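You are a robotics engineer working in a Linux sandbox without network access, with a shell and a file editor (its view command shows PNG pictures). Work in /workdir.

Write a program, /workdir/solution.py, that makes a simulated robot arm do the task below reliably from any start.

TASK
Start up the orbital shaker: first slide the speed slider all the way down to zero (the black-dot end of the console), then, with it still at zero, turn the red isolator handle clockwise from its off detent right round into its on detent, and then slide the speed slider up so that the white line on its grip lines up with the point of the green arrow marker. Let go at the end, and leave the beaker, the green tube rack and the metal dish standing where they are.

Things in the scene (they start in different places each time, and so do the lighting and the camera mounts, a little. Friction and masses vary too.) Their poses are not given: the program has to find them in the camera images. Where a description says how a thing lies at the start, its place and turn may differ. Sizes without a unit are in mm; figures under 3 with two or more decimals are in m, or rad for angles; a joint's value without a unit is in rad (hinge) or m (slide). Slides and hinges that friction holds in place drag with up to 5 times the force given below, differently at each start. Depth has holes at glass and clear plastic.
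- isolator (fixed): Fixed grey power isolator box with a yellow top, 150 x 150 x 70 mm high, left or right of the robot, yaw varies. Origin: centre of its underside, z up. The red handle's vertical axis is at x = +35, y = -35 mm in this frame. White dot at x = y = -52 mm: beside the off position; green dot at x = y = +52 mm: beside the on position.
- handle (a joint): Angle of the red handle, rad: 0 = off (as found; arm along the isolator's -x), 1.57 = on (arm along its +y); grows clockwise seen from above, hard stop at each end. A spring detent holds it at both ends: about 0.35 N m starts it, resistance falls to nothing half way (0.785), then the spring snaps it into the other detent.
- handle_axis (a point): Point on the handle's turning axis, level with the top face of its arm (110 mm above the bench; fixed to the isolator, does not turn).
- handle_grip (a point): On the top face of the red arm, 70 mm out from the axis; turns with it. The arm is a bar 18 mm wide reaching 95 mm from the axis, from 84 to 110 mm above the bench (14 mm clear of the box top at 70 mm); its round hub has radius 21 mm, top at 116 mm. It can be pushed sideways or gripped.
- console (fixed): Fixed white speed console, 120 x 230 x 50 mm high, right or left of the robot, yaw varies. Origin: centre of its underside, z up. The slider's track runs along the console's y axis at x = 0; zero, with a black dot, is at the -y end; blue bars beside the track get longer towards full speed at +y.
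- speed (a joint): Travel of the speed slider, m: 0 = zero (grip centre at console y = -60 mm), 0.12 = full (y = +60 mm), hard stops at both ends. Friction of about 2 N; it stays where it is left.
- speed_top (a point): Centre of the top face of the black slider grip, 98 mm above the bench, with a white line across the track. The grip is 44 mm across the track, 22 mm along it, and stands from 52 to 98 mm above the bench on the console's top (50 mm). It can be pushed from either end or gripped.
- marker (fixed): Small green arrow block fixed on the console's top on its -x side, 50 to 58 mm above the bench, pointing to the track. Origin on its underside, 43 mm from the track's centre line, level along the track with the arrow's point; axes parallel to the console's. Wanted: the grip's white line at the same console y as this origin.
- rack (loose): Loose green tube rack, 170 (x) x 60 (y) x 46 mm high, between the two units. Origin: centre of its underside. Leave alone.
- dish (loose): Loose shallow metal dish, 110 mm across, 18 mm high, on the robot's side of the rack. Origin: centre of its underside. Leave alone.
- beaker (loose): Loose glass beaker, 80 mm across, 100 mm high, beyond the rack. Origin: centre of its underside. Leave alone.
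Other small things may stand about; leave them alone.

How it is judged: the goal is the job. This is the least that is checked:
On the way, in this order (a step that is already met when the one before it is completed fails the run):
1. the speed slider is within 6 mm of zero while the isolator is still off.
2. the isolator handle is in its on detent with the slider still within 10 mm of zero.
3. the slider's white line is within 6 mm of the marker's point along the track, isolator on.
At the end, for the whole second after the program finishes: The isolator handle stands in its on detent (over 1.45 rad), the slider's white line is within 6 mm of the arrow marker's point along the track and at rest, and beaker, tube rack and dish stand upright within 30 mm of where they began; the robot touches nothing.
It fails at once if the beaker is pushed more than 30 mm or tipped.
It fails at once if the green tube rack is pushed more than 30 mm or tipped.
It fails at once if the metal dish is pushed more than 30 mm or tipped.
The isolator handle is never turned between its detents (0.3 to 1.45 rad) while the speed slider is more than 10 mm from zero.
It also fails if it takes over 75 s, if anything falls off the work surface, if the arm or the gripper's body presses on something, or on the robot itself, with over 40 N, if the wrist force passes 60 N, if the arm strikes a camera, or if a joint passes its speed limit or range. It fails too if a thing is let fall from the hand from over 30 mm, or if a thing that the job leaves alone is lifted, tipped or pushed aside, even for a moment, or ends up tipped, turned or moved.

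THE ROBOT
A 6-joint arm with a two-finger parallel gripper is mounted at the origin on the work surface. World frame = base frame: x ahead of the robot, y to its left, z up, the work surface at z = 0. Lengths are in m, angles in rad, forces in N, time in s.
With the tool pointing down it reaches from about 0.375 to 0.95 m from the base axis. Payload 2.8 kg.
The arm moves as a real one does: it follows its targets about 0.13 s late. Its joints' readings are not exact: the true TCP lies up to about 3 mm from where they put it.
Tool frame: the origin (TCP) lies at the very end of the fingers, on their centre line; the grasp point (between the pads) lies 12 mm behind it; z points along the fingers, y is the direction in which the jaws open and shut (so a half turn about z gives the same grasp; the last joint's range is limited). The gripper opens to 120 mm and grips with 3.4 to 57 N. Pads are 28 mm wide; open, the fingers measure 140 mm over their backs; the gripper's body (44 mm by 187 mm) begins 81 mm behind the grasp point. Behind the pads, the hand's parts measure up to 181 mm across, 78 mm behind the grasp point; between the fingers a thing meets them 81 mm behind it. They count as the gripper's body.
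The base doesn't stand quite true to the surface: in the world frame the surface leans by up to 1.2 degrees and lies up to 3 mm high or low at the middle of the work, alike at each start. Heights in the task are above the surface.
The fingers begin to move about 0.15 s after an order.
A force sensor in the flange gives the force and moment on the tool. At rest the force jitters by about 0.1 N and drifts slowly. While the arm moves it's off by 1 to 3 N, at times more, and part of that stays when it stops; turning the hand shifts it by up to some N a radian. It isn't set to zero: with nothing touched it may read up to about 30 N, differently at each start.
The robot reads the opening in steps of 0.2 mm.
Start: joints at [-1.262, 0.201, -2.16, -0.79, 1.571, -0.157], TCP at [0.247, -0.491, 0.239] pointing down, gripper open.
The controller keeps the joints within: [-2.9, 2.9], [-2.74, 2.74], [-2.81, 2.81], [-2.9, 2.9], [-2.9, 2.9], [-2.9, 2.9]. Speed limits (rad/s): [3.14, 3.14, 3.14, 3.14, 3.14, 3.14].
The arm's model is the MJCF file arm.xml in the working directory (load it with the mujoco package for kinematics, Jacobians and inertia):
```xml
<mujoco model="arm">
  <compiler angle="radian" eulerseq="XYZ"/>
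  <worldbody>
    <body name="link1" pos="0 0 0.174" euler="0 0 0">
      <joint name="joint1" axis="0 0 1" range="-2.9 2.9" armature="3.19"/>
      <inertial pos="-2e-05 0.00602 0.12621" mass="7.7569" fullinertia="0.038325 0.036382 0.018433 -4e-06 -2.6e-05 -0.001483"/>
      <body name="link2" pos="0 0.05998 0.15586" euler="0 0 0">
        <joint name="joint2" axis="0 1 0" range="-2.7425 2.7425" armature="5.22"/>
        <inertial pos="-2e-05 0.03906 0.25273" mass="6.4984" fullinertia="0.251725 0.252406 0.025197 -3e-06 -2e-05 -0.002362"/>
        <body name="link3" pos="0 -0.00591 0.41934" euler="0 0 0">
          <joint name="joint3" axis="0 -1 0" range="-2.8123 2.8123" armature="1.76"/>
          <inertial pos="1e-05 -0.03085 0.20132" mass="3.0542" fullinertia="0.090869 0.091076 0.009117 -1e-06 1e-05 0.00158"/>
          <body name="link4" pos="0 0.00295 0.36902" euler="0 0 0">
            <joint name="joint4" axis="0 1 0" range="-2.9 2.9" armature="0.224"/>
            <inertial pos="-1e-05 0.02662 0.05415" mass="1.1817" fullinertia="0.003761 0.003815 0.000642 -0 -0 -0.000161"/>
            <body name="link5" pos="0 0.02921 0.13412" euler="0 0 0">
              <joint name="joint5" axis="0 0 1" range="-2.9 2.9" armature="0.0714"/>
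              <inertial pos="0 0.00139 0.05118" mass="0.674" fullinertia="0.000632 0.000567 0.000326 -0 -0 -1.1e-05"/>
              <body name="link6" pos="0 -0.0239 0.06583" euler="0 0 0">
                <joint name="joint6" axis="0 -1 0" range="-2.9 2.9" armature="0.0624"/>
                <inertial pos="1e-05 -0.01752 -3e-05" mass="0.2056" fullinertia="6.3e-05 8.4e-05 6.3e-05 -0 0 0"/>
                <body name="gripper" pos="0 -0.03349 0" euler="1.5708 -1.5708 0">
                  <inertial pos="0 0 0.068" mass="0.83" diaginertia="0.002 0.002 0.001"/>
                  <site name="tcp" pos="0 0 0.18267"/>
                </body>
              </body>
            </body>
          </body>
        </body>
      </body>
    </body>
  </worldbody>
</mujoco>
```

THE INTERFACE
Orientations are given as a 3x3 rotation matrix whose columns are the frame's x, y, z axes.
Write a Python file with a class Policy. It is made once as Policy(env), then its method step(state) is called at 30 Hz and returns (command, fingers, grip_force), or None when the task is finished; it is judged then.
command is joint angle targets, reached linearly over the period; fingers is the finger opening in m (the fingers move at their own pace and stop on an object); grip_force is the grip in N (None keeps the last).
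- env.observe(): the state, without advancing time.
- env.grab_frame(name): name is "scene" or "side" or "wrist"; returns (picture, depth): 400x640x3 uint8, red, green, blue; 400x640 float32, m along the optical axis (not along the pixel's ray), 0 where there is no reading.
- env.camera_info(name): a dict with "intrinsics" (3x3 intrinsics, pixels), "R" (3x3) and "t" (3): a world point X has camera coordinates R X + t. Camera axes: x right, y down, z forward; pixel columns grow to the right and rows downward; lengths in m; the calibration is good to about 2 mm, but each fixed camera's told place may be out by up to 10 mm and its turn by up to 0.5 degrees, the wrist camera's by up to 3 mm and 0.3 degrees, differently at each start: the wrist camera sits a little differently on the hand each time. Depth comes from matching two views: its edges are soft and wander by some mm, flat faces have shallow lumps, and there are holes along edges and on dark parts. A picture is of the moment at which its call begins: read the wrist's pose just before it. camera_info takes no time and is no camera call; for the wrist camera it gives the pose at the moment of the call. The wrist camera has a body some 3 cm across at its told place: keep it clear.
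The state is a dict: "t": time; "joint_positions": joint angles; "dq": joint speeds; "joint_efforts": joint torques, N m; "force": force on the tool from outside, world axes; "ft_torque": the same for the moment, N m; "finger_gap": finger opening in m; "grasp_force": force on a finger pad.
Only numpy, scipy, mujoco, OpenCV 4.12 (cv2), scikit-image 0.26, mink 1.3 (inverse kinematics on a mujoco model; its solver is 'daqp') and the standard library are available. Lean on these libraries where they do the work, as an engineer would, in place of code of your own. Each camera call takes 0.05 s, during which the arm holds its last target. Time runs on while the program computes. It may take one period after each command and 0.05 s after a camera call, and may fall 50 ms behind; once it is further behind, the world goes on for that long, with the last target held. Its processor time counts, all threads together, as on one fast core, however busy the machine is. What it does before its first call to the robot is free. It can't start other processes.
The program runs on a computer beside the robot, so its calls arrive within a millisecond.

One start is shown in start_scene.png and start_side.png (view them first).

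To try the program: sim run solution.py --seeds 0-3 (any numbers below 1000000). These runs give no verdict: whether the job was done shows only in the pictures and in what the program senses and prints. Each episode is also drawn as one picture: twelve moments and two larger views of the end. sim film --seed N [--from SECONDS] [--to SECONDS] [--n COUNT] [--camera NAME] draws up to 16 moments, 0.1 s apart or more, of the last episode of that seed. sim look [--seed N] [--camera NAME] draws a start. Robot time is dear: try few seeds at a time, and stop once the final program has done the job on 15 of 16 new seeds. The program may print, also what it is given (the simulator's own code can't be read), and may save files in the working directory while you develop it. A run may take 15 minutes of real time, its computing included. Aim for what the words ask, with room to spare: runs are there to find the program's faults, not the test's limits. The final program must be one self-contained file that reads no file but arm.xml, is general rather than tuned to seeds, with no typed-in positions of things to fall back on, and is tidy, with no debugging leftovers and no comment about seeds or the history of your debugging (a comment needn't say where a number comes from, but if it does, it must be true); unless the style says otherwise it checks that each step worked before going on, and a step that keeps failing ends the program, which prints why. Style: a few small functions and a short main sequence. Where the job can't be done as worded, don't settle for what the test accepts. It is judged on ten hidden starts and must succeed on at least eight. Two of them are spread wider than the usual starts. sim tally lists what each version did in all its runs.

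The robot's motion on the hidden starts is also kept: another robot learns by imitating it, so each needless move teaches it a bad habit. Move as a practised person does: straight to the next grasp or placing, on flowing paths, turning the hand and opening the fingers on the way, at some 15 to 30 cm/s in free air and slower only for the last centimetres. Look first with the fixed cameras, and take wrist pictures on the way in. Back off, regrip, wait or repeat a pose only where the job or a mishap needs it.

View /workdir/start_scene.png

View /workdir/start_side.png

```bash
cd /workdir; ls -la; cat arm.xml | head -5; sim --help; sim run --help; sim look --help; sim film --help; nproc; python -V
```

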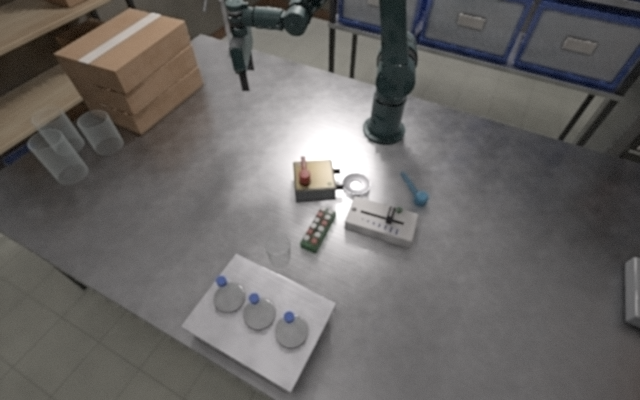

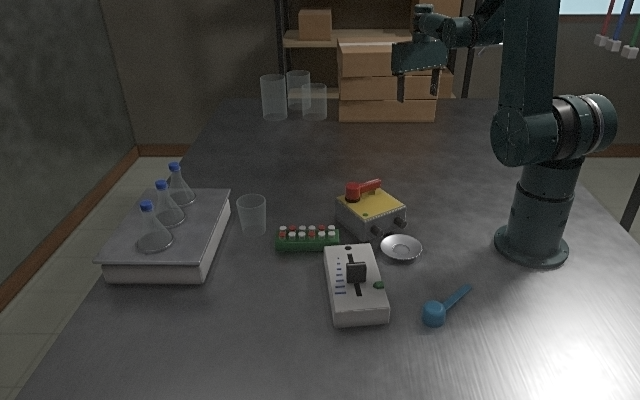

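```text
total 648
drwxr-xr-x  3 agent agent   4096 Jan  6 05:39 .
drwxr-xr-x 23 root  root    4096 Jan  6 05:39 ..
-rw-r--r--  1 agent agent   2091 Jan  1  1970 arm.xml
drwxr-xr-x  2 agent agent   4096 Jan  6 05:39 pics
-rw-r--r--  1 agent agent 313321 Jan  1  1970 start_scene.png
-rw-r--r--  1 agent agent 330963 Jan  1  1970 start_side.png
<mujoco model="arm">
  <compiler angle="radian" eulerseq="XYZ"/>
  <worldbody>
    <body name="link1" pos="0 0 0.174" euler="0 0 0">
      <joint name="joint1" axis="0 0 1" range="-2.9 2.9" armature="3.19"/>
usage: sim [-h] {run,look,film,tally} ...

positional arguments:
  {run,look,film,tally}

options:
  -h, --help            show this help message and exit
usage: sim run [-h] [--seeds SEEDS] [--film] program

positional arguments:
  program

options:
  -h, --help     show this help message and exit
  --seeds SEEDS
  --film
usage: sim look [-h] [--seed SEED] [--camera CAMERA]

options:
  -h, --help       show this help message and exit
  --seed SEED
  --camera CAMERA
usage: sim film [-h] [--seed SEED] [--from START] [--to STOP] [--n N]
                [--camera CAMERA]

options:
  -h, --help       show this help message and exit
  --seed SEED
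  --from START
  --to STOP
  --n N
  --camera CAMERA
4
Python 3.13.15
```

```bash
cd /workdir; mkdir -p data; cat > grab.py <<'E'
import numpy as np, pickle, time, os
class Policy:
    def __init__(s, env):
        s.env=env
        d={'state':env.observe()}
        for n in ('scene','side','wrist'):
            d[n]=(env.camera_info(n),)+tuple(env.grab_frame(n))
        k=len(os.listdir('/workdir/data'))
        pickle.dump(d,open(f'/workdir/data/s{k:02d}.pkl','wb'))
        print(k,d['state'],[d[n][0] for n in ('scene','side','wrist')])
    def step(s,st): return None
E
time sim run grab.py --seeds 0-1; ls data pics; sim tally; sim look --seed 2; sim look --seed 2 --camera wrist
```

```text
seed 0: ran (1.45 s)
  peaks (forces smoothed over 0.04 s; joint_speed as a share of its limit): {'wrist_N': 0.04, 'joint_speed': 0.0}
  printed:
    1 {'t': 0.0, 'joint_positions': array([-1.26223957,  0.20076638, -2.16064134, -0.78566468,  1.57092203,
           -0.15740322]), 'dq': array([-0.00022066, -0.00077298,  0.00082416, -0.00116573, -0.00126439,
           -0.00037252]), 'joint_efforts': array([-6.86632782e-01, -4.05633353e+01,  2.37768987e+01, -3.88320701e+00,
           -2.78766689e-02,  7.89442613e-03]), 'force': array([  4.68439695,   8.82199391, -14.76526657]), 'ft_torque': array([ 0.27377917, -0.02244437,  0.07473745]), 'grasp_force': 0.0, 'finger_gap': 0.12013199999999999} [{'intrinsics': array([[354.62864753,   0.        , 321.09432646],
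           [  0.        , 354.62864753, 200.71574424],
           [  0.        ,   0.        ,   1.        ]]), 'R': array([[-0.42305717,  0.90602868,  0.01160426],
           [ 0.7275284 ,  0.34728724, -0.59168742],
           [-0.54011578, -0.24187518, -0.80608395]]), 't': array([ 0.23013124, -0.30959467,  1.56074712])}, {'intrinsics': array([[443.69714433,   0.        , 328.51363846],
           [  0.        , 443.69714433, 205.6898363 ],
           [  0.        ,   0.        ,   1.        ]]), 'R': array([[-0.99954491, -0.03012171,  0.00162855],
           [-0.01756711,  0.53735237, -0.84317485],
           [ 0.02452276, -0.84281974, -0.53763698]]), 't': array([0.52414053, 0.10044895, 1.14956526])}, {'intrinsics': array([[362.43838281,   0.        , 318.98754997],
           [  0.        , 362.43838281, 197.63947614],
           [  0.        ,   0.        ,   1.        ]]), 'R': array([[-8.93814448e-01, -4.48436864e-01,  3.35204588e-04],
           [-4.27702788e-01,  8.52711934e-01,  2.99921127e-01],
           [-1.34781522e-01,  2.67930468e-01, -9.53963943e-01]]), 't': array([0.02237939, 0.48527072, 0.57075871])}]
seed 1: ran (1.45 s)
  peaks (forces smoothed over 0.04 s; joint_speed as a share of its limit): {'wrist_N': 0.04, 'joint_speed': 0.0}
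  printed:
    0 {'t': 0.0, 'joint_positions': array([-1.26223828,  0.20076757, -2.16064314, -0.78566597,  1.57092239,
           -0.15739979]), 'dq': array([-0.0007988 , -0.00036543,  0.00094746, -0.00085257,  0.0003444 ,
            0.00035696]), 'joint_efforts': array([-6.82131765e-01, -4.05905529e+01,  2.37871716e+01, -3.88012458e+00,
           -4.94048910e-03,  1.89206862e-02]), 'force': array([ 1.26361998, -8.53961209, -3.8109136 ]), 'ft_torque': array([0.03058097, 0.01244992, 0.00101273]), 'grasp_force': 0.0, 'finger_gap': 0.12013199999999999} [{'intrinsics': array([[354.62864753,   0.        , 321.09432646],
           [  0.        , 354.62864753, 200.71574424],
           [  0.        ,   0.        ,   1.        ]]), 'R': array([[-0.38959641,  0.92093424,  0.00973417],
           [ 0.73689532,  0.31804483, -0.5965172 ],
           [-0.55244902, -0.22522789, -0.80254126]]), 't': array([ 0.20974089, -0.33008733,  1.53121891])}, {'intrinsics': array([[443.69714433,   0.        , 328.51363846],
           [  0.        , 443.69714433, 205.6898363 ],
           [  0.        ,   0.        ,   1.        ]]), 'R': array([[-0.99936515, -0.00135037, -0.03560151],
           [ 0.0291557 ,  0.5432983 , -0.83903331],
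           [ 0.02047524, -0.83953864, -0.54291402]]), 't': array([0.5233655 , 0.07391534, 1.1719554 ])}, {'intrinsics': array([[362.43838281,   0.        , 318.98754997],
           [  0.        , 362.43838281, 197.63947614],
           [  0.        ,   0.        ,   1.        ]]), 'R': array([[-8.93814448e-01, -4.48436864e-01,  3.35204588e-04],
           [-4.27702788e-01,  8.52711934e-01,  2.99921127e-01],
           [-1.34781522e-01,  2.67930468e-01, -9.53963943e-01]]), 't': array([0.02238191, 0.48527111, 0.57075824])}]
2 run
data:
s00.pkl
s01.pkl

pics:
version 1, grab.py: 2 runs, on seeds 0-1; peak wrist force 0 N, highest fall 0 mm, largest shift of a thing to be left alone 0 mm
The program as it stands hasn't run.
picture: /workdir/pics/look_1.png
picture: /workdir/pics/look_2.png

real	0m5.259s
user	0m0.045s
sys	0m0.007s
```

View /workdir/pics/look_1.png

View /workdir/pics/look_2.png

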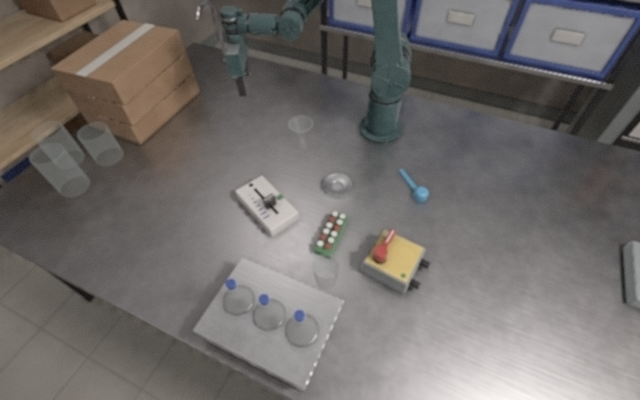

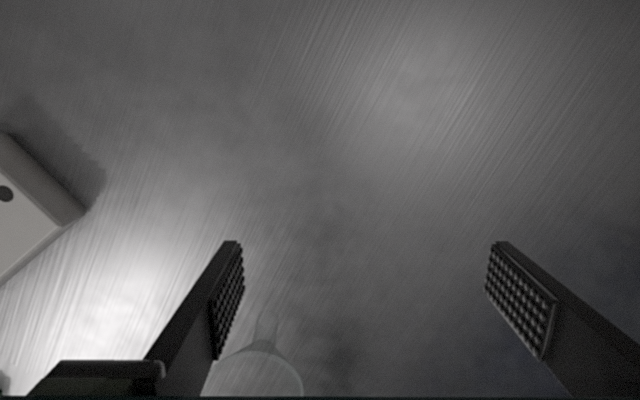

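```bash
cd /workdir; sed -i 's/^        print.*$//; s/k=len.*/k=time.time_ns()/; s/s{k:02d}/t{k}/' grab.py; sim run grab.py --seeds 2-13 | grep -v peaks; cat > view.py <<'E'
import pickle,glob,cv2,numpy as np
fs=sorted(glob.glob('data/*.pkl'))
D=[pickle.load(open(f,'rb')) for f in fs]
for n,sl in (('scene',np.s_[80:340,160:480]),('side',np.s_[120:380,160:560])):
    ims=[cv2.resize(d[n][1][sl],None,fx=1.25,fy=1.25) for d in D]
    while len(ims)%4: ims.append(ims[0]*0)
    cv2.imwrite(f'pics/all_{n}.png',np.vstack([np.hstack(ims[i:i+4]) for i in range(0,len(ims),4)])[...,::-1])
d=D[0]
rows=[]
for n in ('scene','side','wrist'):
    z=d[n][2]; c=cv2.applyColorMap(np.uint8(z*1000%256),cv2.COLORMAP_JET); c[z==0]=0
    rows.append(np.hstack([d[n][1][...,::-1],c]))
    print(n,np.abs(np.diff(d[n][1].astype(int),axis=2)).mean())
cv2.imwrite('pics/depth.png',np.vstack(rows))
E
python view.py
```

```text
seed 2: ran (1.45 s)
seed 3: ran (1.45 s)
seed 4: ran (1.45 s)
seed 5: ran (1.45 s)
seed 6: ran (1.45 s)
seed 7: ran (1.45 s)
seed 8: ran (1.45 s)
seed 9: ran (1.45 s)
seed 10: ran (1.45 s)
seed 11: ran (1.45 s)
seed 12: ran (1.45 s)
seed 13: ran (1.45 s)
12 run
scene 3.0281796875
side 4.178708984375
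wrist 2.036830078125
```

View /workdir/pics/all_scene.png

View /workdir/pics/all_side.png

View /workdir/pics/depth.png

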